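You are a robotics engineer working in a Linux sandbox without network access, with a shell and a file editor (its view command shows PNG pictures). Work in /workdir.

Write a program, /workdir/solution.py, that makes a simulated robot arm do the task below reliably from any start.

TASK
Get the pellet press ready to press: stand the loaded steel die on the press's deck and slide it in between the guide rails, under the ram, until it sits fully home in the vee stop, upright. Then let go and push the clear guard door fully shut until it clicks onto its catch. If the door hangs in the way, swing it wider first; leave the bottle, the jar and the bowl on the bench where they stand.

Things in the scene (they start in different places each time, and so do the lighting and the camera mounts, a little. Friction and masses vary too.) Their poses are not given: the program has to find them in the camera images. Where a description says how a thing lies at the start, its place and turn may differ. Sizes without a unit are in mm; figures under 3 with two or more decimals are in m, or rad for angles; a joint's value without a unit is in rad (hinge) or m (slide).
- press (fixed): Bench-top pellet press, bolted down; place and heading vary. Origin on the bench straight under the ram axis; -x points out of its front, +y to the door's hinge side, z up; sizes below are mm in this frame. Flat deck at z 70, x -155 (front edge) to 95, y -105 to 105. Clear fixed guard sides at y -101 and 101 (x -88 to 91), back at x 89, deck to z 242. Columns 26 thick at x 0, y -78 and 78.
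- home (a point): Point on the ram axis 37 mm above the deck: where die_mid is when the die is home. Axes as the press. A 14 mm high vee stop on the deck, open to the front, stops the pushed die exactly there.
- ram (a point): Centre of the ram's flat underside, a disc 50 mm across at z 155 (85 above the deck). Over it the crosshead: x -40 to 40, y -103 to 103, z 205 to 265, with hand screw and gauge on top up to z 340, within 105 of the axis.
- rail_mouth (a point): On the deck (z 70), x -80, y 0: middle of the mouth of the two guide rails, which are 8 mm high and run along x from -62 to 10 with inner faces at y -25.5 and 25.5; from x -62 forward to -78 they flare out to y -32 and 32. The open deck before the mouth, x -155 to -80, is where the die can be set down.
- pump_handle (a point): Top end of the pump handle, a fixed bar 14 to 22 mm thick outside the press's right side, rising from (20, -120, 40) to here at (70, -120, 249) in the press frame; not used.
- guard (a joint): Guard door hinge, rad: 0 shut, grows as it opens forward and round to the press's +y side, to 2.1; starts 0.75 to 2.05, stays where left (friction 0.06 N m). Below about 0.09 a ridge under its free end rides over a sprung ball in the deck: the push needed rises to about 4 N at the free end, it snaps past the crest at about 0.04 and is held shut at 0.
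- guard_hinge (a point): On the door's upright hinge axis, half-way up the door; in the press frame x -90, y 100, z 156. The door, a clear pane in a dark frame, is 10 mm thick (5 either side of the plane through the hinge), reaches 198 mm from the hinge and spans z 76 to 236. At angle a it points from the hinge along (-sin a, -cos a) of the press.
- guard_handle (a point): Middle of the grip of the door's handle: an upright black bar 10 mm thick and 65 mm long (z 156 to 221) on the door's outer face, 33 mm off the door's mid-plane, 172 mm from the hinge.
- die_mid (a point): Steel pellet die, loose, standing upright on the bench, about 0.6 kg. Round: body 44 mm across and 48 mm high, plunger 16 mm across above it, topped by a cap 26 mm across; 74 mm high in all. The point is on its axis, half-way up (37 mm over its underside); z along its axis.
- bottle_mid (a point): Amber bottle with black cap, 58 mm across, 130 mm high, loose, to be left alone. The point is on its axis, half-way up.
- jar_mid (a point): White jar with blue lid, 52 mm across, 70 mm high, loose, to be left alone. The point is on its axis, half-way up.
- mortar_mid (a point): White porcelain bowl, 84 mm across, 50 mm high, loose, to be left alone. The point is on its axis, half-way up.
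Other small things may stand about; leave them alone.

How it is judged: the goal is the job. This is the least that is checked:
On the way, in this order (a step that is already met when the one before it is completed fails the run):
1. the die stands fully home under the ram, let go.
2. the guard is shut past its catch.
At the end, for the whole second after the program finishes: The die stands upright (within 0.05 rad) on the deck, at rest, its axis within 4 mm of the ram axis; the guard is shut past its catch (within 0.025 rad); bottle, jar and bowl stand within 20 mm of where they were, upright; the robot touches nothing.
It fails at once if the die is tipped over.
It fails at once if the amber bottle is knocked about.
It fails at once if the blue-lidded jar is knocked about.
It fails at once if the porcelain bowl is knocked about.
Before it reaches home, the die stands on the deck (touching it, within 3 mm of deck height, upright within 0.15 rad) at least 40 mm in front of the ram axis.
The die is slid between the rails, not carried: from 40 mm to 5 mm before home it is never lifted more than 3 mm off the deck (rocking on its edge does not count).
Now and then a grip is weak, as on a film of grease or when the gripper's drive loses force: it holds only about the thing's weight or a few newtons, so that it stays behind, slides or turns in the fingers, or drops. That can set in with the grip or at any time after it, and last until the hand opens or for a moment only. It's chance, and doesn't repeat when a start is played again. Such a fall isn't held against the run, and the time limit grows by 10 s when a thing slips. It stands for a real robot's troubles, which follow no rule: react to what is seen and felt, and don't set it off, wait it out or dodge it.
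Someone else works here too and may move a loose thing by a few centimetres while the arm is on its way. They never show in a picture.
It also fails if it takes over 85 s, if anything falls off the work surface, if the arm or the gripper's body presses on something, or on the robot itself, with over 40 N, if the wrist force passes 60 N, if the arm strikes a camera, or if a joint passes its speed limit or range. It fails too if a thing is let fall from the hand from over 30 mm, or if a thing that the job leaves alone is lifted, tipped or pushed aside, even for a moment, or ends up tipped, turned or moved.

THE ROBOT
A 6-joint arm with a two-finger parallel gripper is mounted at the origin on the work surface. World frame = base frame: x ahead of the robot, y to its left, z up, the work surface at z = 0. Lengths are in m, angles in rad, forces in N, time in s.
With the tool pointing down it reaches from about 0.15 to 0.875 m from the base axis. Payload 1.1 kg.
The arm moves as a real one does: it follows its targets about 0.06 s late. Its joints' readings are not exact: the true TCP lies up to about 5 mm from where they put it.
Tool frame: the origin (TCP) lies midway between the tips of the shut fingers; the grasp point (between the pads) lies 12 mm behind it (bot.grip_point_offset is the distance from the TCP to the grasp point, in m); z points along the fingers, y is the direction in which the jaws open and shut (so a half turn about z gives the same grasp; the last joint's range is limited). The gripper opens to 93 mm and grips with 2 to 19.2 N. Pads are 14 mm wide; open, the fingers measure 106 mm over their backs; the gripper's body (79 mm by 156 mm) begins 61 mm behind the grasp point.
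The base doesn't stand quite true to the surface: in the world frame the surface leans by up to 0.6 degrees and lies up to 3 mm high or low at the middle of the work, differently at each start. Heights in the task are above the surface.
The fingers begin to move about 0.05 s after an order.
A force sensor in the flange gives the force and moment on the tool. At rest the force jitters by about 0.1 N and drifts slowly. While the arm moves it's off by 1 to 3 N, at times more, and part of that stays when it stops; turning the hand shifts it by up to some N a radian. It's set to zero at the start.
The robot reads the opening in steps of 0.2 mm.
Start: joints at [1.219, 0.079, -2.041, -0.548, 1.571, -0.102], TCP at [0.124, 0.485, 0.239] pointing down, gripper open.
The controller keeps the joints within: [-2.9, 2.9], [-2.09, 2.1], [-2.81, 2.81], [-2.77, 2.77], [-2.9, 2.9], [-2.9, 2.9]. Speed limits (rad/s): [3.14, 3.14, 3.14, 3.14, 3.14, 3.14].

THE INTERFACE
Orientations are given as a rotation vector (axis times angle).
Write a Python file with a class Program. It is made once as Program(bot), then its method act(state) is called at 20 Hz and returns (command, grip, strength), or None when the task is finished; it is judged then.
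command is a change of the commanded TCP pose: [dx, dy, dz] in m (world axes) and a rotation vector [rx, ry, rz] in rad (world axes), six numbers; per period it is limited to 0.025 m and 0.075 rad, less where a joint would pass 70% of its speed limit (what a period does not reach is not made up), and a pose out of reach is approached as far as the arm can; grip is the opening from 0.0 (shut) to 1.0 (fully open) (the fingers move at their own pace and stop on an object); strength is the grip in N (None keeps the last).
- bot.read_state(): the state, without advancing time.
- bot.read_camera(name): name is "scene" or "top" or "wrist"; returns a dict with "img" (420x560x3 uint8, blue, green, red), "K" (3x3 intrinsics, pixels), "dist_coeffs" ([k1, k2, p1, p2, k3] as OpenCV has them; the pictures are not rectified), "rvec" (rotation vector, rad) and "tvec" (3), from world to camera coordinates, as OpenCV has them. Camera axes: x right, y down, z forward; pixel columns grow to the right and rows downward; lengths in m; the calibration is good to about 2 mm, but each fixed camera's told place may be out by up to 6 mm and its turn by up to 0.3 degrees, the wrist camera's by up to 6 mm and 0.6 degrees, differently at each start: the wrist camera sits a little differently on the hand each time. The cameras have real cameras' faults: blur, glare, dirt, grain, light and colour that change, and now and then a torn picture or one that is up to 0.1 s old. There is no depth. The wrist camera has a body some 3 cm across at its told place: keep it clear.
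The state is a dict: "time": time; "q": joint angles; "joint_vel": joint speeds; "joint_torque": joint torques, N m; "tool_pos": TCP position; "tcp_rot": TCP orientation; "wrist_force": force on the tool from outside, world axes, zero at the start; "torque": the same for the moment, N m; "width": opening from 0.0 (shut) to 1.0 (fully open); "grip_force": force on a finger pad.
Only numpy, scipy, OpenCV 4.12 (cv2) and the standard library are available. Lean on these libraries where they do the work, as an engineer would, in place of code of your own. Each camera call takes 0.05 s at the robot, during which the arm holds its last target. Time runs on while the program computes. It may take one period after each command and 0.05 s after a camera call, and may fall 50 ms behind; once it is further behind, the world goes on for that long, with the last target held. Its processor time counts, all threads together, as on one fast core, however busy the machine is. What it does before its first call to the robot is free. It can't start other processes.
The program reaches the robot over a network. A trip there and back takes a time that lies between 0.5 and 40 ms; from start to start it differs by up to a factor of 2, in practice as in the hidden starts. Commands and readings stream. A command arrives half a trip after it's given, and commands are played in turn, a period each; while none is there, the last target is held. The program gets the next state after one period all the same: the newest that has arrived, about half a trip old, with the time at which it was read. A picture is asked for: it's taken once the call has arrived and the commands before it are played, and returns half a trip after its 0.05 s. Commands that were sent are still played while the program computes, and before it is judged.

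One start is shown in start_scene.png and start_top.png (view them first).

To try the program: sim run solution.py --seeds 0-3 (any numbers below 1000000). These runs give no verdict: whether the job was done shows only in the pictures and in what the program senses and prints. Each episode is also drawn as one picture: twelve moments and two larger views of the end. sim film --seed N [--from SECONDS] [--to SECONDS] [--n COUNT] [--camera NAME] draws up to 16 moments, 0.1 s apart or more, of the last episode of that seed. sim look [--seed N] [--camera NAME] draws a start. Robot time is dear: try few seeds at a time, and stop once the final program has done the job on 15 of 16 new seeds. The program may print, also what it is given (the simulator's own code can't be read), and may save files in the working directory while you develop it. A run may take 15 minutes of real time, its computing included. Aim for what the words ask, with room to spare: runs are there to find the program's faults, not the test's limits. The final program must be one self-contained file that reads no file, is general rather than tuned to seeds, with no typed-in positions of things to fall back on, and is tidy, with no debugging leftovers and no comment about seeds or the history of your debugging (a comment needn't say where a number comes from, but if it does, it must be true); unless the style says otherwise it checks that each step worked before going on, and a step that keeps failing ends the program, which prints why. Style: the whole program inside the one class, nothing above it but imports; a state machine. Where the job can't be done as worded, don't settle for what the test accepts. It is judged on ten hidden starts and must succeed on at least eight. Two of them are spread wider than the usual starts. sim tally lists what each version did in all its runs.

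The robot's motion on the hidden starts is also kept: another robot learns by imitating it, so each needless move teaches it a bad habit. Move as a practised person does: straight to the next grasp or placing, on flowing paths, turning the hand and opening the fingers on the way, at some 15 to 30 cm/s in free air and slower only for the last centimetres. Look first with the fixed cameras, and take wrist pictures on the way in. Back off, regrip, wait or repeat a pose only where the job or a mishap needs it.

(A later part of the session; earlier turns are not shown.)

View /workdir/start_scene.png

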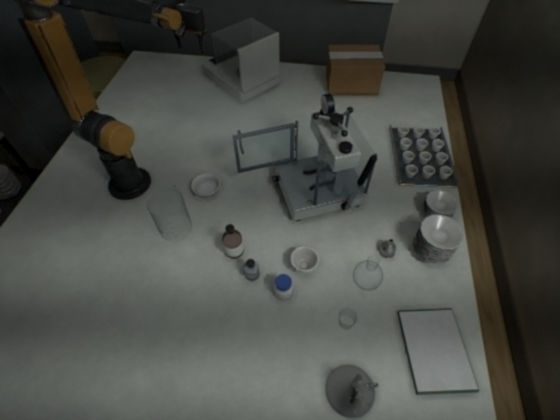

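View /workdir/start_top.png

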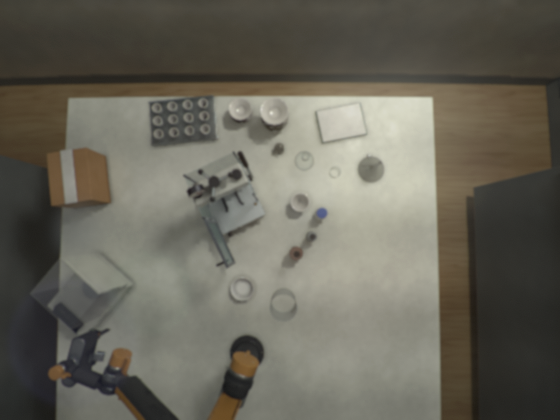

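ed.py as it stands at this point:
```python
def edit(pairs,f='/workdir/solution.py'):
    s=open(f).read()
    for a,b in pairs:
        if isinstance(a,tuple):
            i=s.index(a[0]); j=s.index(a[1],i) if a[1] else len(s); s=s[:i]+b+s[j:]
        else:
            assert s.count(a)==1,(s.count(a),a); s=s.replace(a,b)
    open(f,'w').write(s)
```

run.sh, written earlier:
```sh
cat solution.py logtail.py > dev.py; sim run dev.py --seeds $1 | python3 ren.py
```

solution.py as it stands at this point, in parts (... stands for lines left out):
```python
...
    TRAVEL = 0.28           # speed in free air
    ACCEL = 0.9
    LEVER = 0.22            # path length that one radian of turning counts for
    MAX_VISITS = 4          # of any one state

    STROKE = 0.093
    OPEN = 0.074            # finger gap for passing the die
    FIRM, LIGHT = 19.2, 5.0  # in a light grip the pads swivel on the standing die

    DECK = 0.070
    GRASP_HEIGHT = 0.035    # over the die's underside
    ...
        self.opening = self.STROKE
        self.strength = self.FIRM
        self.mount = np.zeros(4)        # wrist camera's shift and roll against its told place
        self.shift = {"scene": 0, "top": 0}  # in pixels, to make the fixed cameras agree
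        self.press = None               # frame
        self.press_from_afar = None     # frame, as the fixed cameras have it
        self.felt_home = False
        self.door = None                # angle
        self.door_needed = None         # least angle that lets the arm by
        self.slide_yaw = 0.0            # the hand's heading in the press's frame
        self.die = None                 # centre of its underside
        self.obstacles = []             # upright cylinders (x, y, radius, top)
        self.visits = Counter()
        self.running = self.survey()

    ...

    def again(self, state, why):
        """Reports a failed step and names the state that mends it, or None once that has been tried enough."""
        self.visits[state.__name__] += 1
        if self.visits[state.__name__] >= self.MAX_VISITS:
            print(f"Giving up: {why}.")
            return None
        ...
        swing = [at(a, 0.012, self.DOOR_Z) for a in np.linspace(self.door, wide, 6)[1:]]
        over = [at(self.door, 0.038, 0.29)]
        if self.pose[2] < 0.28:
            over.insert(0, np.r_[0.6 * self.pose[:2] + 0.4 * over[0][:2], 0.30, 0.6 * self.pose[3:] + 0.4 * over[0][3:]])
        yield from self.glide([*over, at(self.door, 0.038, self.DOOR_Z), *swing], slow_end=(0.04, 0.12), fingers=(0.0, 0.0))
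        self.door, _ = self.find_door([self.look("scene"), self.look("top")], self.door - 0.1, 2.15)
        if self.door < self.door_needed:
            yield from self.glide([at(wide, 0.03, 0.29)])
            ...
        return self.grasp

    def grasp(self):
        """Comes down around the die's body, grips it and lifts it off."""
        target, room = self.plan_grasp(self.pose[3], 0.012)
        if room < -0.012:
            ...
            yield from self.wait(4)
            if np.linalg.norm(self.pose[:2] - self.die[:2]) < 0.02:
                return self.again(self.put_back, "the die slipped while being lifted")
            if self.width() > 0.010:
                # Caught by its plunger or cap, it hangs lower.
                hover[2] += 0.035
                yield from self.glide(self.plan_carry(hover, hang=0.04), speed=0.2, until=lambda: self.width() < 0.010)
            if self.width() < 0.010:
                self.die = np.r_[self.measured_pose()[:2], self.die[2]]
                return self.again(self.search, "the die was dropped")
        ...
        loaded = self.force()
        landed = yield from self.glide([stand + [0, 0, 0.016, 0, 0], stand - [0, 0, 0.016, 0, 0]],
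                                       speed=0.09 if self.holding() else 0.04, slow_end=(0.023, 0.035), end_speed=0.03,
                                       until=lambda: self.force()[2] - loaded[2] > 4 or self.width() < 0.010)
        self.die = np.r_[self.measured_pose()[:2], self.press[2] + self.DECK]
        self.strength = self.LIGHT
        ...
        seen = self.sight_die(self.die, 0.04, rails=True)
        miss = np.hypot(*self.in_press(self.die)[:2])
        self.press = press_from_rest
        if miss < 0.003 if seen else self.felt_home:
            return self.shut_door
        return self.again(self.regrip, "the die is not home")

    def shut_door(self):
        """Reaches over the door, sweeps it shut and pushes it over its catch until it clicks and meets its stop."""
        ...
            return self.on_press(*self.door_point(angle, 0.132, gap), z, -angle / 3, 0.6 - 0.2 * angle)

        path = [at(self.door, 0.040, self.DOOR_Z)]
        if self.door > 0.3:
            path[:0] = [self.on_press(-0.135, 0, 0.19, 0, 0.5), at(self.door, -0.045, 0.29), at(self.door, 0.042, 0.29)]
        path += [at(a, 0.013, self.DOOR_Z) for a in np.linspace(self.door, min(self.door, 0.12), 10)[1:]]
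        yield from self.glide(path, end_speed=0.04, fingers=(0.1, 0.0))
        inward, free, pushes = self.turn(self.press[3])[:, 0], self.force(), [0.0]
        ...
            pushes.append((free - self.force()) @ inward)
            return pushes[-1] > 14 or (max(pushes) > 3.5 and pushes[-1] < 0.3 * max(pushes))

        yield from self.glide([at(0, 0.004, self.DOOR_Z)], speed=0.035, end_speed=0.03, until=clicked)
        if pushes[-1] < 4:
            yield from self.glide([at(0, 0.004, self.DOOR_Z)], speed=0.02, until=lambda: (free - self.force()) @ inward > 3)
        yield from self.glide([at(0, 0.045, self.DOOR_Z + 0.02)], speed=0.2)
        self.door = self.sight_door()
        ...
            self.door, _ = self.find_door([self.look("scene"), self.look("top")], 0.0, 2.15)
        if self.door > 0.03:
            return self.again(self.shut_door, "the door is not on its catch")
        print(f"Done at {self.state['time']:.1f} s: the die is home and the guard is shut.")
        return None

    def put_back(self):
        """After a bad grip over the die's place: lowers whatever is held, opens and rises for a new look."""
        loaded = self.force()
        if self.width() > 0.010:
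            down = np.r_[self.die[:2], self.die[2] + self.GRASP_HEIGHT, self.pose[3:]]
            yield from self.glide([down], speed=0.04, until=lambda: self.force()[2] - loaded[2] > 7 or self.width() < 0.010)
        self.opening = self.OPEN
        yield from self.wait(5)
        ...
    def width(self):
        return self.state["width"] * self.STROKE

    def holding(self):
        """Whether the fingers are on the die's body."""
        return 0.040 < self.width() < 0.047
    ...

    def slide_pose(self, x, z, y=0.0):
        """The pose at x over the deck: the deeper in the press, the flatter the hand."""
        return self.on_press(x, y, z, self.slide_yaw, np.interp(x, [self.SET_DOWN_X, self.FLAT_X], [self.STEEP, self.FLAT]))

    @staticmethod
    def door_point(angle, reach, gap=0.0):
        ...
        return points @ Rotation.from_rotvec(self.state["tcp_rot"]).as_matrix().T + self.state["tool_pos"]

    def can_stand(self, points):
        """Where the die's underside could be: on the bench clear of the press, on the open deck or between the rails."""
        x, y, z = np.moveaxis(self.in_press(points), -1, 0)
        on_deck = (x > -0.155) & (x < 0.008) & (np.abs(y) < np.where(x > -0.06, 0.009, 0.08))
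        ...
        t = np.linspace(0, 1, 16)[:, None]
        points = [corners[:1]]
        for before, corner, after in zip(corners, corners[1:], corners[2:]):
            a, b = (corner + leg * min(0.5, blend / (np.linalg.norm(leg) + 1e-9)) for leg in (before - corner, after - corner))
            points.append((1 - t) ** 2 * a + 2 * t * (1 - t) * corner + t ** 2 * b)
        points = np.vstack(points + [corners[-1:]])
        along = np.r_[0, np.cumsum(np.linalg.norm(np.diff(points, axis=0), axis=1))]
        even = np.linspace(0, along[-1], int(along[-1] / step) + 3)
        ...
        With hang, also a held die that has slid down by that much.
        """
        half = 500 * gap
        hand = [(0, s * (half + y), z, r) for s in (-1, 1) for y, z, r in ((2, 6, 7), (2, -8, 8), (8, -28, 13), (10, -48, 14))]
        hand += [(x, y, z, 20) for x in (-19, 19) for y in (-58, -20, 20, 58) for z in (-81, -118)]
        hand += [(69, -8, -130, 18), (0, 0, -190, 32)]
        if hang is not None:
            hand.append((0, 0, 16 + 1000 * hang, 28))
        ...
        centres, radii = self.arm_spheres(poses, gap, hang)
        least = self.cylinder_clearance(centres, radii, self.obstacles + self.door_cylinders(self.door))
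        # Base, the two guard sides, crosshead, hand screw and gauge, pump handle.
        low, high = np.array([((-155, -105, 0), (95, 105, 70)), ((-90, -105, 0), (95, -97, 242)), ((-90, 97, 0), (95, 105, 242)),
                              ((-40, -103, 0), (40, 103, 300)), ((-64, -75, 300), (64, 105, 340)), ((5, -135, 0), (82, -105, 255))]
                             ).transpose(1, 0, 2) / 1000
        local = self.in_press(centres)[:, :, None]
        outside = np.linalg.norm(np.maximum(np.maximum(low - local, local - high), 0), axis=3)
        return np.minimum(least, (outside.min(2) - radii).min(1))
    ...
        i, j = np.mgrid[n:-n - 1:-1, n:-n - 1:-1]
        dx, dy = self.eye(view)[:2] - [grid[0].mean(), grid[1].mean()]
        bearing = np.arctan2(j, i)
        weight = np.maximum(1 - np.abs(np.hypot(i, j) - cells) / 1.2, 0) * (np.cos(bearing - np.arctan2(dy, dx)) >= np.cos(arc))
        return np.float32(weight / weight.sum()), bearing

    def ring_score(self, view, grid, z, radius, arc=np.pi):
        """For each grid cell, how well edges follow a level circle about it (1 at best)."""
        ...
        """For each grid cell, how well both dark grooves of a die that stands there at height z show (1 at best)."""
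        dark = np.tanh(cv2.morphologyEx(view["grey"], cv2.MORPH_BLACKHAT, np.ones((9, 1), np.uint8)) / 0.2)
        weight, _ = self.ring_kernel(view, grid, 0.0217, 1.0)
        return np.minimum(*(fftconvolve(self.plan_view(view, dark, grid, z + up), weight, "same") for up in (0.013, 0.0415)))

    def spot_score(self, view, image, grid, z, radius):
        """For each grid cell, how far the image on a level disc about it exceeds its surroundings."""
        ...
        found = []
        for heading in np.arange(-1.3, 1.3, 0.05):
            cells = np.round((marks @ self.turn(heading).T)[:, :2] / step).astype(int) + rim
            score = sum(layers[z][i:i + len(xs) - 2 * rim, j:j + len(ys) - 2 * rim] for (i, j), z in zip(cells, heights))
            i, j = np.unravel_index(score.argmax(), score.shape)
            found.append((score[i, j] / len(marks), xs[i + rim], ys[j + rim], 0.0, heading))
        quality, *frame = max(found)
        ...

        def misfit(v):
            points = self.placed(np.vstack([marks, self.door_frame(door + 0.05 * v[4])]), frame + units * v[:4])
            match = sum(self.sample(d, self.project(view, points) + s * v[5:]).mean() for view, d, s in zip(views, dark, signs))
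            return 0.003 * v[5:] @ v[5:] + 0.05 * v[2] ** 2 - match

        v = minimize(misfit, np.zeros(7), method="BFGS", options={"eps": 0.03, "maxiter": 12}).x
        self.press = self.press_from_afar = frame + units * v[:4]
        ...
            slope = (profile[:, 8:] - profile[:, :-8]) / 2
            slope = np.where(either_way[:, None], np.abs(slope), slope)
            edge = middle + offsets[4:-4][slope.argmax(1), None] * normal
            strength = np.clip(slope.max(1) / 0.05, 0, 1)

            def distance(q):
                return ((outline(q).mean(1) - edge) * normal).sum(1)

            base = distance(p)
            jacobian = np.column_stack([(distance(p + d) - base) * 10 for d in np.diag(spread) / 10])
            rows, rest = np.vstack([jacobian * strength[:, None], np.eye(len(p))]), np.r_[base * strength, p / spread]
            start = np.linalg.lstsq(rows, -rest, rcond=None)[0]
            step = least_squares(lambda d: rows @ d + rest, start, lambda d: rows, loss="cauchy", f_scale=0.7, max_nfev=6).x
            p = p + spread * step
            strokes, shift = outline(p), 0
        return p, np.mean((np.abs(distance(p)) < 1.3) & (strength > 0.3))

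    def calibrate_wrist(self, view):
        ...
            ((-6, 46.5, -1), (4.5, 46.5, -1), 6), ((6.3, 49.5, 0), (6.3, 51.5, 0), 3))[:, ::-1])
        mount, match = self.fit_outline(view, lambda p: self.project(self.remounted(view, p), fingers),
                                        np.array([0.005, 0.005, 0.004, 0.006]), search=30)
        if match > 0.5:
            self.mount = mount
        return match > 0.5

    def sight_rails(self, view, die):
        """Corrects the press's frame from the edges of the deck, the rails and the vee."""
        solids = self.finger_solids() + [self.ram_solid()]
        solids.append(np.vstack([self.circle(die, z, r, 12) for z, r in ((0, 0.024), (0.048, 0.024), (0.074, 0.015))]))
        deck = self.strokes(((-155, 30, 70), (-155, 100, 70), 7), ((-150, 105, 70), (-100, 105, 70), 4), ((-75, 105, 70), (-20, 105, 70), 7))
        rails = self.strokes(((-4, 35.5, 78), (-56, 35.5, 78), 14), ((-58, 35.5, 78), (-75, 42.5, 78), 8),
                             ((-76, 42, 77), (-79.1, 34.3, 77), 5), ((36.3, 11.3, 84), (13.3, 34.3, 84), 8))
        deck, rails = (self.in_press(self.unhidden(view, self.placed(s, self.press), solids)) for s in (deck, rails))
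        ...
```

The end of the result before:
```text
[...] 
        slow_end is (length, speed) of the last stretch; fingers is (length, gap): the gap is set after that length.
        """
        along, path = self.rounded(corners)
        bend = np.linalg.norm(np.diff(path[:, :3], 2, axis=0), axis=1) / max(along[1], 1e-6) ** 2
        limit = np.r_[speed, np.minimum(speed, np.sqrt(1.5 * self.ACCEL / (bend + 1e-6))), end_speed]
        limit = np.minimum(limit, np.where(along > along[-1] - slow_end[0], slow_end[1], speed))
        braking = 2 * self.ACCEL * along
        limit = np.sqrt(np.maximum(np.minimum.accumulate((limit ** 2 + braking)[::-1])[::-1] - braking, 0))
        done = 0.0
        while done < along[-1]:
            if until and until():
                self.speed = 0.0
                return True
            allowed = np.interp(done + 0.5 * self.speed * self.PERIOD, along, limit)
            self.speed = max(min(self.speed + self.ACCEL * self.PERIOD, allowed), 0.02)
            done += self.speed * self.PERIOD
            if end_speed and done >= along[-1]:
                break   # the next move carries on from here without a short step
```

```bash
cd /workdir; cat > e9.py <<'E'
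from ed import edit
edit([
("""    MAX_VISITS = 4          # of any one state

    STROKE = 0.093
    OPEN = 0.074            # finger gap for passing the die
    FIRM, LIGHT = 19.2, 5.0  # in a light grip the pads swivel on the standing die
""","""    MAX_RETRIES = 3         # of any one state

    STROKE = 0.093
    OPEN = 0.074            # finger gap for passing the die
    EMPTY = 0.010           # finger gap below which not even the plunger is held
    FIRM = 19.2
    LIGHT = 5.0             # grip in which the pads swivel on the standing die
"""),
("""        self.visits[state.__name__] += 1
        if self.visits[state.__name__] >= self.MAX_VISITS:""","""        self.retries[state.__name__] += 1
        if self.retries[state.__name__] > self.MAX_RETRIES:"""),
("self.visits = Counter()","self.retries = Counter()"),
("""        self.shift = {"scene": 0, "top": 0}  # in pixels, to make the fixed cameras agree
""","""        self.shift = Counter()          # per fixed camera, in pixels, to make the two agree
"""),
("        self.felt_home = False\n","        self.felt_home = False          # whether the slide met the vee where it should\n"),
("""            over.insert(0, np.r_[0.6 * self.pose[:2] + 0.4 * over[0][:2], 0.30, 0.6 * self.pose[3:] + 0.4 * over[0][3:]])
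        yield from self.glide([*over, at(self.door, 0.038, self.DOOR_Z), *swing], slow_end=(0.04, 0.12), fingers=(0.0, 0.0))
""","""            over.insert(0, 0.6 * self.pose + 0.4 * over[0])
            over[0][2] = 0.30
        yield from self.glide([*over, at(self.door, 0.038, self.DOOR_Z), *swing],
                              slow_end=(0.04, 0.12), fingers=(0.0, 0.0))
"""),
("Comes down around the die's body, grips it and lifts it off.","Comes down around the die's body and grips it."),
("""            if self.width() > 0.010:
                # Caught""","""            if not self.empty():
                # Caught"""),
("until=lambda: self.width() < 0.010)\n            if self.width() < 0.010:","until=self.empty)\n            if self.empty():"),
("> 4 or self.width() < 0.010)","> 4 or self.empty())"),
("""        if self.width() > 0.010:
            down""","""        if not self.empty():
            down"""),
("> 7 or self.width() < 0.010)","> 7 or self.empty())"),
("    def holding(self):","    def empty(self):\n        return self.width() < self.EMPTY\n\n    def holding(self):"),
("""        if miss < 0.003 if seen else self.felt_home:
            return self.shut_door
        return self.again(self.regrip, "the die is not home")
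""","""        if not (miss < 0.003 if seen else self.felt_home):
            return self.again(self.regrip, "the die is not home")
        print(f"The die is seen {1000 * miss:.1f} mm from home." if seen else "The die was felt home but is not seen.")
        return self.shut_door
"""),
("""        if self.door > 0.3:
            path[:0] = [self.on_press(-0.135, 0, 0.19, 0, 0.5), at(self.door, -0.045, 0.29), at(self.door, 0.042, 0.29)]
""","""        if self.in_press(self.pose[:3])[2] < 0.19:
            path[:0] = [self.on_press(-0.135, 0, 0.19, 0, 0.5), at(self.door, -0.045, 0.29), at(self.door, 0.042, 0.29)]
        elif self.door > 0.2:
            path[:0] = [self.pose + [0, 0, 0.06, 0, 0], at(self.door, 0.042, 0.30)]
"""),
("""        yield from self.glide([at(0, 0.004, self.DOOR_Z)], speed=0.035, end_speed=0.03, until=clicked)
        if pushes[-1] < 4:
            yield from self.glide([at(0, 0.004, self.DOOR_Z)], speed=0.02, until""","""        beyond = at(0, 0.004, self.DOOR_Z)
        yield from self.glide([beyond], speed=0.035, end_speed=0.03, until=clicked)
        if pushes[-1] < 4:
            yield from self.glide([beyond], speed=0.02, until"""),
("""s: the die is home and the guard is shut.")""","""s: the guard is seen shut, at {self.door:.3f} rad.")"""),
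("""        return self.on_press(x, y, z, self.slide_yaw, np.interp(x, [self.SET_DOWN_X, self.FLAT_X], [self.STEEP, self.FLAT]))
""","""        tilt = np.interp(x, [self.SET_DOWN_X, self.FLAT_X], [self.STEEP, self.FLAT])
        return self.on_press(x, y, z, self.slide_yaw, tilt)
"""),
("Where the die's underside could be: on the bench clear of the press, on the open deck or between the rails.","Where a thing could stand: on the bench clear of the press, on the open deck or between the rails."),
("""            a, b = (corner + leg * min(0.5, blend / (np.linalg.norm(leg) + 1e-9)) for leg in (before - corner, after - corner))
""","""            a, b = (corner + leg * min(0.5, blend / (np.linalg.norm(leg) + 1e-9))
                    for leg in (before - corner, after - corner))
"""),
("""        hand = [(0, s * (half + y), z, r) for s in (-1, 1) for y, z, r in ((2, 6, 7), (2, -8, 8), (8, -28, 13), (10, -48, 14))]
""","""        hand = [(0, s * (half + y), z, r) for s in (-1, 1)
                for y, z, r in ((2, 6, 7), (2, -8, 8), (8, -28, 13), (10, -48, 14))]
"""),
(("        low, high = np.array([((-155","        local = self.in_press(centres)"),"""        boxes = [((-155, -105, 0), (95, 105, 70)), ((-90, -105, 0), (95, -97, 242)), ((-90, 97, 0), (95, 105, 242)),
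                 ((-40, -103, 0), (40, 103, 300)), ((-64, -75, 300), (64, 105, 340)), ((5, -135, 0), (82, -105, 255))]
        low, high = np.swapaxes(boxes, 0, 1) / 1000
"""),
("""        weight = np.maximum(1 - np.abs(np.hypot(i, j) - cells) / 1.2, 0) * (np.cos(bearing - np.arctan2(dy, dx)) >= np.cos(arc))
""","""        weight = np.maximum(1 - np.abs(np.hypot(i, j) - cells) / 1.2, 0)
        weight *= np.cos(bearing - np.arctan2(dy, dx)) >= np.cos(arc)
"""),
("""        return np.minimum(*(fftconvolve(self.plan_view(view, dark, grid, z + up), weight, "same") for up in (0.013, 0.0415)))
""","""        lower, upper = (fftconvolve(self.plan_view(view, dark, grid, z + up), weight, "same") for up in (0.013, 0.0415))
        return np.minimum(lower, upper)
"""),
("""            score = sum(layers[z][i:i + len(xs) - 2 * rim, j:j + len(ys) - 2 * rim] for (i, j), z in zip(cells, heights))
""","""            score = sum(layers[z][i:i - 2 * rim, j:j - 2 * rim] for (i, j), z in zip(cells, heights))
"""),
("""            match = sum(self.sample(d, self.project(view, points) + s * v[5:]).mean() for view, d, s in zip(views, dark, signs))
""","""            match = sum(self.sample(d, self.project(view, points) + s * v[5:]).mean()
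                        for view, d, s in zip(views, dark, signs))
"""),
("""            strength = np.clip(slope.max(1) / 0.05, 0, 1)
""","""            clarity = np.clip(slope.max(1) / 0.05, 0, 1)
"""),
("""            rows, rest = np.vstack([jacobian * strength[:, None], np.eye(len(p))]), np.r_[base * strength, p / spread]
""","""            rows, rest = np.vstack([jacobian * clarity[:, None], np.eye(len(p))]), np.r_[base * clarity, p / spread]
"""),
("(strength > 0.3))","(clarity > 0.3))"),
("""            step = least_squares(lambda d: rows @ d + rest, start, lambda d: rows, loss="cauchy", f_scale=0.7, max_nfev=6).x
            p = p + spread * step
""","""            p = p + spread * least_squares(lambda d: rows @ d + rest, start, lambda d: rows,
                                           loss="cauchy", f_scale=0.7, max_nfev=6).x
"""),
("""((-150, 105, 70), (-100, 105, 70), 4), ((-75""","""((-150, 105, 70), (-100, 105, 70), 4),
                            ((-75"""),
("""        if match > 0.5:
            self.mount = mount
        return match > 0.5""","""        if match > 0.45:
            self.mount = mount
        return match > 0.45"""),
])
E
python3 e9.py; awk 'length>120{print FNR": "$0}' solution.py; sed -n 428,900p solution.py; sh run.sh 30,44,51,53
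```

```text
778:             padded = cv2.copyMakeBorder(cv2.GaussianBlur(view["grey"], (0, 0), 1.2), *4 * [search], cv2.BORDER_REPLICATE)
                return True
            allowed = np.interp(done + 0.5 * self.speed * self.PERIOD, along, limit)
            self.speed = max(min(self.speed + self.ACCEL * self.PERIOD, allowed), 0.02)
            done += self.speed * self.PERIOD
            if end_speed and done >= along[-1]:
                break   # the next move carries on from here without a short step
            if fingers and done > min(fingers[0], along[-1] / 2):
                self.opening = fingers[1]
            yield self.send(np.array([np.interp(done, along, c) for c in path.T]))
        self.speed = min(self.speed, end_speed)
        return False

    # ------------------------------------------------------------------ planning

    def arm_spheres(self, poses, gap, hang=None):
        """Centres (pose, sphere, 3) and radii of spheres that cover fingers, hand, camera and wrist.

        With hang, also a held die that has slid down by that much.
        """
        half = 500 * gap
        hand = [(0, s * (half + y), z, r) for s in (-1, 1)
                for y, z, r in ((2, 6, 7), (2, -8, 8), (8, -28, 13), (10, -48, 14))]
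        hand += [(x, y, z, 20) for x in (-19, 19) for y in (-58, -20, 20, 58) for z in (-81, -118)]
        hand += [(69, -8, -130, 18), (0, 0, -190, 32)]
        if hang is not None:
            hand.append((0, 0, 16 + 1000 * hang, 28))
        hand = np.array(hand) / 1000
        axes = self.hand_axes(poses)
        centres = poses[:, None, :3] + np.einsum("nij,kj->nki", axes, hand[:, :3])
        # From joint 5 a link runs square to the fingers, in the arm's upright plane, to joint 4's housing.
        joint5 = poses[:, :3] - 0.190 * axes[:, :, 2]
        swing = np.arctan2(joint5[:, 1], joint5[:, 0]) - np.arcsin(0.051 / np.hypot(*joint5[:, :2].T))
        right = np.column_stack([np.sin(swing), -np.cos(swing), 0 * swing])
        link = np.cross(axes[:, :, 2], right)
        link *= -0.148 / np.linalg.norm(link, axis=1, keepdims=True)
        wrist = np.array([(0.35, 0, 0.024), (0.7, 0, 0.024), (1, 0, 0.026), (1, 0.04, 0.036), (1, 0.08, 0.038)])
        behind = joint5[:, None] - wrist[:, :1] * link[:, None] + wrist[:, 1:2] * right[:, None]
        return np.concatenate([centres, behind], 1), np.r_[hand[:, 3], wrist[:, 2]]

    def door_cylinders(self, angle):
        posts = [(reach, 0.0) for reach in np.linspace(0.01, 0.193, 13)] + [(0.172, 0.033)]
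        return [(*self.on_press(*self.door_point(angle, *post), 0, 0, 0)[:2], 0.006, 0.238) for post in posts]

    @staticmethod
    def cylinder_clearance(centres, radii, cylinders):
        x, y, radius, top = np.array(cylinders).T
        side = np.hypot(centres[..., :1] - x, centres[..., 1:2] - y) - radius
        over = centres[..., 2:] - top
        gap = np.hypot(np.maximum(side, 0), np.maximum(over, 0)) + np.minimum(np.maximum(side, over), 0)
        return (gap.min(2) - radii).min(1)

    def clearance(self, poses, gap, hang=None):
        """For each pose, the arm's least distance from the loose things, the door and the press."""
        centres, radii = self.arm_spheres(poses, gap, hang)
        least = self.cylinder_clearance(centres, radii, self.obstacles + self.door_cylinders(self.door))
        # Base, the two guard sides, crosshead, hand screw and gauge, pump handle.
        boxes = [((-155, -105, 0), (95, 105, 70)), ((-90, -105, 0), (95, -97, 242)), ((-90, 97, 0), (95, 105, 242)),
                 ((-40, -103, 0), (40, 103, 300)), ((-64, -75, 300), (64, 105, 340)), ((5, -135, 0), (82, -105, 255))]
        low, high = np.swapaxes(boxes, 0, 1) / 1000
        local = self.in_press(centres)[:, :, None]
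        outside = np.linalg.norm(np.maximum(np.maximum(low - local, local - high), 0), axis=3)
        return np.minimum(least, (outside.min(2) - radii).min(1))

    def plan_slide(self):
        """Slews the hand if the low wrist would come near something, and finds how wide the door must be."""
        for self.slide_yaw in (0.0, -0.05, -0.1):
            poses = [self.slide_pose(x, self.DECK + self.GRASP_HEIGHT) for x in np.linspace(-0.135, 0, 8)]
            spheres = self.arm_spheres(np.array(poses), self.OPEN)
            if self.cylinder_clearance(*spheres, self.obstacles).min() > 0.02:
                break
        for self.door_needed in np.arange(1.3, 1.9, 0.02):
            if self.cylinder_clearance(*spheres, self.door_cylinders(self.door_needed)).min() > 0.013:
                break

    def plan_grasp(self, natural, enough):
        """The grasp pose nearest to the natural yaw that has enough room, or else the roomiest; and its room."""
        yaws = natural + np.linspace(-1.8, 1.8, 37)
        poses = np.array([np.r_[self.die + [0, 0, self.GRASP_HEIGHT], yaw, self.STEEP] for yaw in yaws])
        room = np.minimum(self.clearance(poses, self.OPEN), self.clearance(poses + [0, 0, 0.035, 0, 0], self.OPEN))
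        overwound = np.abs(yaws - np.arctan2(self.die[1], self.die[0])) > 2.3
        merit = np.minimum(room, enough) - 0.007 * np.abs(yaws - natural) - overwound
        return poses[merit.argmax()], room[merit.argmax()]

    def best_route(self, routes, gap, hang=None):
        """Of several lists of corners, the one that is short and cuts least into the margin."""
        paths = [self.rounded(route, step=0.025) for route in routes]
        room = np.split(self.clearance(np.vstack([poses for _, poses in paths]), gap, hang),
                        np.cumsum([len(poses) for _, poses in paths])[:-1])
        cost = [along[-1] + 0.5 * np.sum(np.maximum(1 - r / self.MARGIN, 0) ** 2) for r, (along, _) in zip(room, paths)]
        return routes[np.argmin(cost)]

    def plan_travel(self, hover):
        """Corners for the empty hand's way to a pose above the die."""
        if np.linalg.norm((hover - self.pose)[:2]) < 0.08:
            return [np.r_[self.pose[:2], max(self.pose[2], hover[2]), self.pose[3:]], hover]
        routes = []
        for ahead, z in ((0.0, 0.0), (0.0, 0.30), (0.06, 0.30), (0.12, 0.32)):
            for top in (0.19, 0.24):
                via = self.pose + 0.4 * (hover - self.pose)
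                via[:2] -= ahead * self.turn(self.press[3])[:2, 0]
                via[2] = z or 0.6 * self.pose[2] + 0.4 * top
                routes.append([via, np.r_[hover[:2], top, hover[3:]], hover])
        return self.best_route(routes, self.opening)

    def plan_carry(self, hover, hang=0.0):
        """Corners for the loaded hand's way to a pose above the deck."""
        routes = []
        for z in np.array([0.148, 0.20, 0.225]) + hang:
            up = np.r_[self.pose[:2], max(z, self.pose[2]), self.pose[3:]]
            for x, y in ((-0.15, -0.05), (-0.165, -0.12), (-0.20, -0.10), (-0.27, -0.10)):
                routes.append([up, self.on_press(x, y, z, 0.1 * (up[3] - hover[3]), self.STEEP), hover])
        return self.best_route(routes, 0.044, hang)

    # ------------------------------------------------------------------ pictures

    def look(self, name):
        """A picture with its calibration; "grey" is log brightness, so contrast does not depend on the light."""
        shot = self.bot.read_camera(name)
        grey = cv2.cvtColor(cv2.medianBlur(shot["img"], 3) if name == "wrist" else shot["img"], cv2.COLOR_BGR2GRAY)
        view = {"img": shot["img"], "grey": np.log(cv2.GaussianBlur(grey.astype(np.float32), (0, 0), 0.7) + 5),
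                "K": np.array(shot["K"], float), "dist": np.array(shot["dist_coeffs"], float),
                "R": Rotation.from_rotvec(shot["rvec"]).as_matrix(), "t": np.array(shot["tvec"], float)}
        if name == "wrist":
            return self.remounted(view, self.mount)
        view["K"][:2, 2] += self.shift[name]
        return view

    def remounted(self, view, mount):
        roll = self.turn(mount[3])
        return {**view, "R": roll @ view["R"], "t": roll @ view["t"] + mount[:3]}

    @staticmethod
    def eye(view):
        return -view["R"].T @ view["t"]

    @staticmethod
    def project(view, points):
        q = points @ view["R"].T + view["t"]
        depth = np.maximum(q[..., 2], 0.02)
        x, y = q[..., 0] / depth, q[..., 1] / depth
        k1, k2, p1, p2, k3 = view["dist"]
        r = np.minimum(x * x + y * y, 2.0)
        f, K = 1 + r * (k1 + r * (k2 + r * k3)), view["K"]
        return np.stack([K[0, 0] * (x * f + 2 * p1 * x * y + p2 * (r + 2 * x * x)) + K[0, 2],
                         K[1, 1] * (y * f + 2 * p2 * x * y + p1 * (r + 2 * y * y)) + K[1, 2]], -1)

    @staticmethod
    def sample(image, pixels):
        return map_coordinates(image, [pixels[..., 1], pixels[..., 0]], order=1, mode="nearest")

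    @staticmethod
    def grid(centre, size, step):
        """The x and y values of a grid on the bench, a multiple of four of each."""
        counts = [4 * int(np.ceil(s / step / 4)) for s in size]
        return [c + step * (np.arange(n) - (n - 1) / 2) for c, n in zip(centre, counts)]

    @staticmethod
    def cells(grid, z):
        x, y = np.meshgrid(*grid, indexing="ij")
        return np.dstack([x, y, np.full_like(x, z)])

    def plan_view(self, view, image, grid, z):
        """The image as it falls on the grid at height z, indexed [x, y]."""
        pixels = self.project(view, self.cells([a.reshape(-1, 4).mean(1) for a in grid], z)).astype(np.float32)
        pixels = cv2.resize(pixels, (len(grid[1]), len(grid[0])))
        return cv2.remap(image, pixels, None, cv2.INTER_LINEAR, borderMode=cv2.BORDER_REPLICATE)

    def ring_kernel(self, view, grid, radius, arc):
        """Convolution weights on a circle, within arc of the side that faces the camera; and each cell's bearing."""
        cells = radius / (grid[0][1] - grid[0][0])
        n = int(cells + 2)
        i, j = np.mgrid[n:-n - 1:-1, n:-n - 1:-1]
        dx, dy = self.eye(view)[:2] - [grid[0].mean(), grid[1].mean()]
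        bearing = np.arctan2(j, i)
        weight = np.maximum(1 - np.abs(np.hypot(i, j) - cells) / 1.2, 0)
        weight *= np.cos(bearing - np.arctan2(dy, dx)) >= np.cos(arc)
        return np.float32(weight / weight.sum()), bearing

    def ring_score(self, view, grid, z, radius, arc=np.pi):
        """For each grid cell, how well edges follow a level circle about it (1 at best)."""
        layer = cv2.GaussianBlur(self.plan_view(view, view["grey"], grid, z), (0, 0), 0.5)
        gx, gy = (cv2.Sobel(layer, -1, *order, scale=1 / 8) for order in ((0, 1), (1, 0)))
        edges = (gx + 1j * gy) ** 2 / (gx * gx + gy * gy + 0.025 ** 2)
        weight, bearing = self.ring_kernel(view, grid, radius, arc)
        return fftconvolve(edges, np.complex64(weight * np.exp(-2j * bearing)), "same").real

    def groove_score(self, view, grid, z):
        """For each grid cell, how well both dark grooves of a die that stands there at height z show (1 at best)."""
        dark = np.tanh(cv2.morphologyEx(view["grey"], cv2.MORPH_BLACKHAT, np.ones((9, 1), np.uint8)) / 0.2)
        weight, _ = self.ring_kernel(view, grid, 0.0217, 1.0)
        lower, upper = (fftconvolve(self.plan_view(view, dark, grid, z + up), weight, "same") for up in (0.013, 0.0415))
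        return np.minimum(lower, upper)

    def spot_score(self, view, image, grid, z, radius):
        """For each grid cell, how far the image on a level disc about it exceeds its surroundings."""
        cells = radius / (grid[0][1] - grid[0][0])
        n = int(1.7 * cells) + 1
        distance = np.hypot(*np.mgrid[-n:n + 1, -n:n + 1]) / cells
        inner, outer = distance < 0.85, (distance > 1.15) & (distance < 1.7)
        layer = np.pad(self.plan_view(view, image, grid, z), n, "edge")
        return fftconvolve(layer, np.float32(inner / inner.sum() - outer / outer.sum()), "valid")

    # ------------------------------------------------------------------ fixed cameras

    @staticmethod
    def dark_lines(view):
        disc = cv2.getStructuringElement(cv2.MORPH_ELLIPSE, (11, 11))
        dark = np.tanh(cv2.morphologyEx(view["grey"], cv2.MORPH_BLACKHAT, disc) / 0.6)
        return dark - cv2.blur(dark, (17, 17))

    @staticmethod
    def dotted(*lines):
        """Points in m along lines given as (start in mm, end in mm, count)."""
        return np.vstack([np.linspace(a, b, n) for a, b, n in lines]) / 1000

    def door_frame(self, angle):
        reach, z = self.dotted(((20, 81), (193, 81), 12), ((20, 231), (193, 231), 12), ((193, 95), (193, 217), 8)).T
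        x, y = self.door_point(np.asarray(angle)[..., None], reach)
        return np.stack([x, y, z + 0 * x], -1)

    def find_door(self, views, least, most):
        """The door's angle, from its dark frame, and how clearly that shows."""
        angles = np.arange(least, most, 0.01)
        frames = self.placed(self.door_frame(angles), self.press_from_afar)
        score = np.mean([self.sample(self.dark_lines(v), self.project(v, frames)).mean(1) for v in views], 0)
        return angles[score.argmax()], score.max()

    def find_press(self, views):
        """Fits the press's dark parts to both pictures, and shifts the two views into agreement."""
        # Guard posts, rails, pump grip, top knob, hand screw with its three balls, valve knob.
        marks = self.dotted(
            ((-86, -101, 110), (-86, -101, 230), 7), ((-86, 101, 110), (-86, 101, 230), 7),
            ((88, -101, 110), (88, -101, 230), 4), ((88, 101, 150), (88, 101, 230), 5),
            ((-62, 30, 76), (-26, 30, 76), 4), ((-62, -30, 76), (-26, -30, 76), 4), ((-72, 34, 76), (-72, -34, 76), 2),
            ((51, -120, 170), (65, -120, 230), 4), ((0, -78, 275), (0, -78, 275), 3), ((0, 0, 315), (0, 0, 315), 3),
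            ((52, 30, 315), (-52, 30, 315), 2), ((0, -60, 315), (0, -60, 315), 1), ((-168, 68, 40), (-168, 68, 40), 2))
        dark = [self.dark_lines(v) for v in views]
        soft = [cv2.GaussianBlur(d, (0, 0), 1.2) for d in dark]
        step, rim = 0.006, 34
        xs, ys = grid = self.grid((0.6, 0.0), (1.0, 1.4), step)
        heights = marks[:, 2].round(3)
        layers = {z: sum(self.plan_view(v, d, grid, z) for v, d in zip(views, soft)) for z in set(heights)}
        found = []
        for heading in np.arange(-1.3, 1.3, 0.05):
            cells = np.round((marks @ self.turn(heading).T)[:, :2] / step).astype(int) + rim
            score = sum(layers[z][i:i - 2 * rim, j:j - 2 * rim] for (i, j), z in zip(cells, heights))
            i, j = np.unravel_index(score.argmax(), score.shape)
            found.append((score[i, j] / len(marks), xs[i + rim], ys[j + rim], 0.0, heading))
        quality, *frame = max(found)
        self.press_from_afar = frame = np.array(frame)
        door, _ = self.find_door(views, 0.3, 2.2)
        units, signs = np.array([0.01, 0.01, 0.01, 0.05]), (1, -1)

        def misfit(v):
            points = self.placed(np.vstack([marks, self.door_frame(door + 0.05 * v[4])]), frame + units * v[:4])
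            match = sum(self.sample(d, self.project(view, points) + s * v[5:]).mean()
                        for view, d, s in zip(views, dark, signs))
            return 0.003 * v[5:] @ v[5:] + 0.05 * v[2] ** 2 - match

        v = minimize(misfit, np.zeros(7), method="BFGS", options={"eps": 0.03, "maxiter": 12}).x
        self.press = self.press_from_afar = frame + units * v[:4]
        self.door = door + 0.05 * v[4]
        for view, name, s in zip(views, ("scene", "top"), signs):
            self.shift[name] += s * v[5:]
            view["K"][:2, 2] += s * v[5:]
        return quality > 0.27

    def find_loose_things(self, views):
        """Finds the jar and the bottle by colour, the die and bowl-like things by their rims."""
        grid = self.grid((0.5, 0.0), (0.72, 1.2), 0.003)
        cells = self.cells(grid, 0.0)
        free = self.can_stand(cells) & (np.linalg.norm(cells, axis=2) < 0.86)
        taken = []
        colours = [np.log(v["img"].astype(np.float32) + 5) for v in views]

        def rings(z, radius):
            return sum(self.ring_score(v, grid, z, radius) for v in views)

        def spots(mix, z, radius):
            return sum(self.spot_score(v, c @ np.float32(mix), grid, z, radius) for v, c in zip(views, colours))

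        def take(score, radius):
            """The best place where a thing of this radius overlaps none that was taken before, and its score."""
            clear = free.copy()
            for centre, other in taken:
                clear &= np.linalg.norm(cells - centre, axis=2) > radius + other + 0.005
            best = np.unravel_index(np.where(clear, score, -np.inf).argmax(), score.shape)
            taken.append((cells[best], radius))
            return *cells[best][:2], score[best]

        jar = take(spots((1, 0, -1), 0.070, 0.026), 0.026)
        bottle = take(2 * spots((-0.5, -0.5, 1), 0.100, 0.029) + 0.5 * rings(0.100, 0.029), 0.029)
        scene, top = views
        *die, quality = take(sum(w * self.ring_score(v, grid, z, r) for v, w in ((scene, 1.0), (top, 0.5))
                                 for z, r in ((0.072, 0.013), (0.048, 0.022)))
                             + self.ring_score(scene, grid, 0.0, 0.022, arc=1.9)
                             + 0.7 * np.minimum(spots((-0.33, -0.33, -0.33), 0.072, 0.012), 0.8), 0.022)
        rims = rings(0.050, 0.042)
        bowls = [take(rims, 0.042) for _ in range(3)]
        self.die = np.r_[die, self.press[2]]
        self.obstacles = [(*jar[:2], 0.026, 0.072), (*bottle[:2], 0.029, 0.108), (*bottle[:2], 0.016, 0.132)]
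        self.obstacles += [(x, y, 0.042, 0.052) for x, y, score in bowls if score > 0.6]
        return quality > 1.8

    # ------------------------------------------------------------------ wrist camera

    @staticmethod
    def strokes(*lines):
        """Short strokes (stroke, 2, 3) in m along lines given in mm, and their mirror images in y."""
        points = [np.linspace(a, b, n + 1) / 1000 for a, b, n in lines]
        half = np.concatenate([np.stack([p[:-1], p[1:]], 1) for p in points])
        return np.concatenate([half, half[:, ::-1] * [1, -1, 1]])

    @staticmethod
    def circle(centre, z, radius, count=32):
        angles = np.linspace(0, 2 * np.pi, count + 1)
        return centre + np.column_stack([radius * np.cos(angles), radius * np.sin(angles), np.full_like(angles, z)])

    def unhidden(self, view, strokes, solids):
        """The strokes that lie in the picture and are not covered by any of the convex solids."""
        mask = np.zeros(view["grey"].shape, np.float32)
        mask[6:-6, 6:-6] = 1
        for solid in solids:
            cv2.fillConvexPoly(mask, cv2.convexHull(self.project(view, solid).round().astype(np.int32)), 0)
        return strokes[self.sample(mask, self.project(view, strokes.mean(1))) > 0.5]

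    def finger_solids(self):
        half = self.width() / 2 - 0.001
        return [self.on_hand(np.array([(x, s * (half + y), z) for x in (-0.009, 0.009) for y, z in
                                       ((0, 0.001), (0.009, 0.001), (0, -0.07), (0.04, -0.07))])) for s in (-1, 1)]

    def ram_solid(self):
        return np.vstack([self.circle(self.press[:3], z, 0.027, 12) for z in (0.155, 0.2)])

    def fit_outline(self, view, outline, spread, search=0, either_way=0):
        """Fits outline(p), strokes in pixels, to the picture's edges; p starts at 0 and is expected within spread.

        The picture is darker on the left of each stroke, save the first either_way ones. The outline is first
        looked for within search pixels. Returns p and the share of the strokes that lie on an edge.
        """
        def normals(strokes):
            run = strokes[:, 1] - strokes[:, 0]
            return run[:, ::-1] * [-1, 1] / (np.linalg.norm(run, axis=1, keepdims=True) + 1e-9)

        p, shift = np.zeros(len(spread)), np.zeros(2)
        strokes = outline(p)
        either_way = np.arange(len(strokes)) < either_way
        if len(strokes) < 20 or search and either_way.all():
            return p, 0.0
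        if search:
            padded = cv2.copyMakeBorder(cv2.GaussianBlur(view["grey"], (0, 0), 1.2), *4 * [search], cv2.BORDER_REPLICATE)
            gx, gy = (cv2.Sobel(padded, -1, *order, scale=1 / 8) for order in ((1, 0), (0, 1)))
            corners = np.clip(strokes.mean(1).round().astype(int), 0, np.array(view["grey"].shape[::-1]) - 1)
            windows = [np.s_[v:v + 2 * search + 1, u:u + 2 * search + 1] for u, v in corners]
            score = sum(np.tanh((nx * gx[w] + ny * gy[w]) / 0.08)
                        for w, (nx, ny), unsure in zip(windows, normals(strokes), either_way) if not unsure)
            shift = np.array(np.unravel_index(score.argmax(), score.shape))[::-1] - search
        for reach in (5, 3, 2):
            normal, middle = normals(strokes), strokes.mean(1) + shift
            offsets = np.arange(-reach - 1, reach + 1.1, 0.25)
            profile = self.sample(view["grey"], middle[:, None] + offsets[:, None] * normal[:, None])
            slope = (profile[:, 8:] - profile[:, :-8]) / 2
            slope = np.where(either_way[:, None], np.abs(slope), slope)
            edge = middle + offsets[4:-4][slope.argmax(1), None] * normal
            clarity = np.clip(slope.max(1) / 0.05, 0, 1)

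            def distance(q):
                return ((outline(q).mean(1) - edge) * normal).sum(1)

            base = distance(p)
            jacobian = np.column_stack([(distance(p + d) - base) * 10 for d in np.diag(spread) / 10])
            rows, rest = np.vstack([jacobian * clarity[:, None], np.eye(len(p))]), np.r_[base * clarity, p / spread]
            start = np.linalg.lstsq(rows, -rest, rcond=None)[0]
            p = p + spread * least_squares(lambda d: rows @ d + rest, start, lambda d: rows,
                                           loss="cauchy", f_scale=0.7, max_nfev=6).x
            strokes, shift = outline(p), 0
        return p, np.mean((np.abs(distance(p)) < 1.3) & (clarity > 0.3))

    def calibrate_wrist(self, view):
        """Finds the wrist camera's true place on the hand from the outline of the fully open fingers."""
        fingers = self.on_hand(self.strokes(
            ((7, 52.3, -2), (7, 53.8, -28), 10), ((-7, 46.5, -42), (-7, 46.5, -2), 14),
            ((-6, 46.5, -1), (4.5, 46.5, -1), 6), ((6.3, 49.5, 0), (6.3, 51.5, 0), 3))[:, ::-1])
        mount, match = self.fit_outline(view, lambda p: self.project(self.remounted(view, p), fingers),
                                        np.array([0.005, 0.005, 0.004, 0.006]), search=30)
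        if match > 0.45:
            self.mount = mount
        return match > 0.45

    def sight_rails(self, view, die):
        """Corrects the press's frame from the edges of the deck, the rails and the vee."""
        solids = self.finger_solids() + [self.ram_solid()]
        solids.append(np.vstack([self.circle(die, z, r, 12) for z, r in ((0, 0.024), (0.048, 0.024), (0.074, 0.015))]))
        deck = self.strokes(((-155, 30, 70), (-155, 100, 70), 7), ((-150, 105, 70), (-100, 105, 70), 4),
                            ((-75, 105, 70), (-20, 105, 70), 7))
        rails = self.strokes(((-4, 35.5, 78), (-56, 35.5, 78), 14), ((-58, 35.5, 78), (-75, 42.5, 78), 8),
                             ((-76, 42, 77), (-79.1, 34.3, 77), 5), ((36.3, 11.3, 84), (13.3, 34.3, 84), 8))
        deck, rails = (self.in_press(self.unhidden(view, self.placed(s, self.press), solids)) for s in (deck, rails))
        edges = np.concatenate([deck, rails])
        best, frame = 0.5, None
        for rise in (0.0, -0.007, 0.007):
            start = self.press + [0, 0, rise, 0]
            change, match = self.fit_outline(view, lambda p: self.project(view, self.placed(edges, start + p)),
                                             np.array([0.008, 0.008, 0.004, 0.015]), search=40, either_way=len(deck))
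            if match > best:
                best, frame = match, start + change
            if best > 0.75:
                break
        if frame is not None:
            self.press = frame
        return frame is not None

    def find_die(self, view, near, reach):
        """The underside of an upright die within reach of near and at about its height, or None."""
        on_deck = self.in_press(near)[2] > self.DECK / 2
        step = 0.001 if on_deck else 0.0015
        border = int(0.024 / step)
        grid = self.grid(near[:2], 2 * [2 * (reach + border * step)], step)
        score = sum(self.ring_score(view, grid, near[2] + z, r) for z, r in ((0.074, 0.013), (0.047, 0.022)))
        score += 0.5 * self.ring_score(view, grid, near[2], 0.022, arc=1.9)
        if on_deck:
            score += 2 * self.groove_score(view, grid, near[2])
        score = np.where(self.can_stand(self.cells(grid, near[2])), score, 0)[border:-border, border:-border]
        i, j = np.unravel_index(score.argmax(), score.shape)
        centre = np.array([grid[0][i + border], grid[1][j + border], near[2]])
        if score.max() < 1.1:
            return None
        return centre if on_deck else self.fit_die(view, centre)

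    def fit_die(self, view, centre):
        """Refines the place and height of a die on the bench from its rims; None if they do not fit."""
        def rim(z, radius, *solids):
            points = self.circle(centre, z, radius)
            return self.unhidden(view, np.stack([points[:-1], points[1:]], 1), self.finger_solids() + list(solids))

        cap = np.vstack([self.circle(centre, z, 0.0135, 12) for z in (0.064, 0.074)])
        body = np.vstack([self.circle(centre, z, r, 16) for z, r in ((0.006, 0.021), (0.048, 0.0225))])
        rims = np.concatenate([rim(0.0735, 0.0127), rim(0.047, 0.0216, cap), rim(0.001, 0.0216, body)])
        change, match = self.fit_outline(view, lambda p: self.project(view, rims + p),
                                         np.array([0.004, 0.004, 0.003]), either_way=len(rims))
        return centre + change if match > 0.45 else None

    def sight_die(self, near, reach, rails=False):
        """Updates the die's place from the wrist camera, and with rails the press's from the same picture."""
        for last_try in (False, True):
            view = self.look("wrist")
            if rails:
                self.sight_rails(view, near)
                near = np.r_[near[:2], self.press[2] + self.DECK]
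            die = self.find_die(view, near, reach)
            # An old picture from the way down shows the die too far below.
            if die is not None and (last_try or abs(die[2] - near[2]) < 0.007):
                self.die = die
                return True
        return False

    def sight_door(self):
        """The nearly shut door's angle from the edges of its top bar, or None if the bar is not seen."""
        reach = np.linspace(0.04, 0.18, 21)

        def bar(p):
            edges = []
            for gap, z, run in ((-0.005, 0.236, reach[::-1]), (0.005, 0.224, reach)):
                x, y = self.door_point(p[0], run, gap)
                points = np.column_stack([x + p[1], y, np.full_like(x, z)])
                edges.append(np.stack([points[:-1], points[1:]], 1))
            return self.project(view, self.placed(np.concatenate(edges), self.press))

        for _ in range(2):
            view = self.look("wrist")
            fit, match = self.fit_outline(view, bar, np.array([0.05, 0.004]), search=40)
            if match > 0.4:
                return fit[0]
seed 30: ran (15.88 s, 0.35 s of it while the program computed)
  peaks (forces smoothed over 0.04 s; joint_speed as a share of its limit): {'wrist_N': 11.85, 'joint_speed': 0.44}
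  printed:
    The die is seen 0.6 mm from home.
    Done at 14.5 s: the guard is seen shut, at -0.006 rad.
seed 44: ran (18.54 s, 0.22 s of it while the program computed)
  peaks (forces smoothed over 0.04 s; joint_speed as a share of its limit): {'wrist_N': 14.47, 'joint_speed': 0.45}
  printed:
    The die is seen 0.5 mm from home.
    Done at 17.2 s: the guard is seen shut, at -0.003 rad.
seed 51: ran (16.25 s, 0.23 s of it while the program computed)
  peaks (forces smoothed over 0.04 s; joint_speed as a share of its limit): {'wrist_N': 13.39, 'joint_speed': 0.41}
  printed:
    The die is seen 0.7 mm from home.
    Done at 14.9 s: the guard is seen shut, at -0.005 rad.
seed 53: ran (18.41 s, 0.18 s of it while the program computed)
  peaks (forces smoothed over 0.04 s; joint_speed as a share of its limit): {'wrist_N': 12.9, 'joint_speed': 0.4}
  printed:
    The die is seen 1.0 mm from home.
    Done at 17.1 s: the guard is seen shut, at -0.004 rad.
seed 30 drawn, picture: /workdir/pics/film_76_30.png
seed 44 drawn, picture: /workdir/pics/film_76_44.png
seed 51 drawn, picture: /workdir/pics/film_76_51.png
seed 53 drawn, picture: /workdir/pics/film_76_53.png
4 run
```

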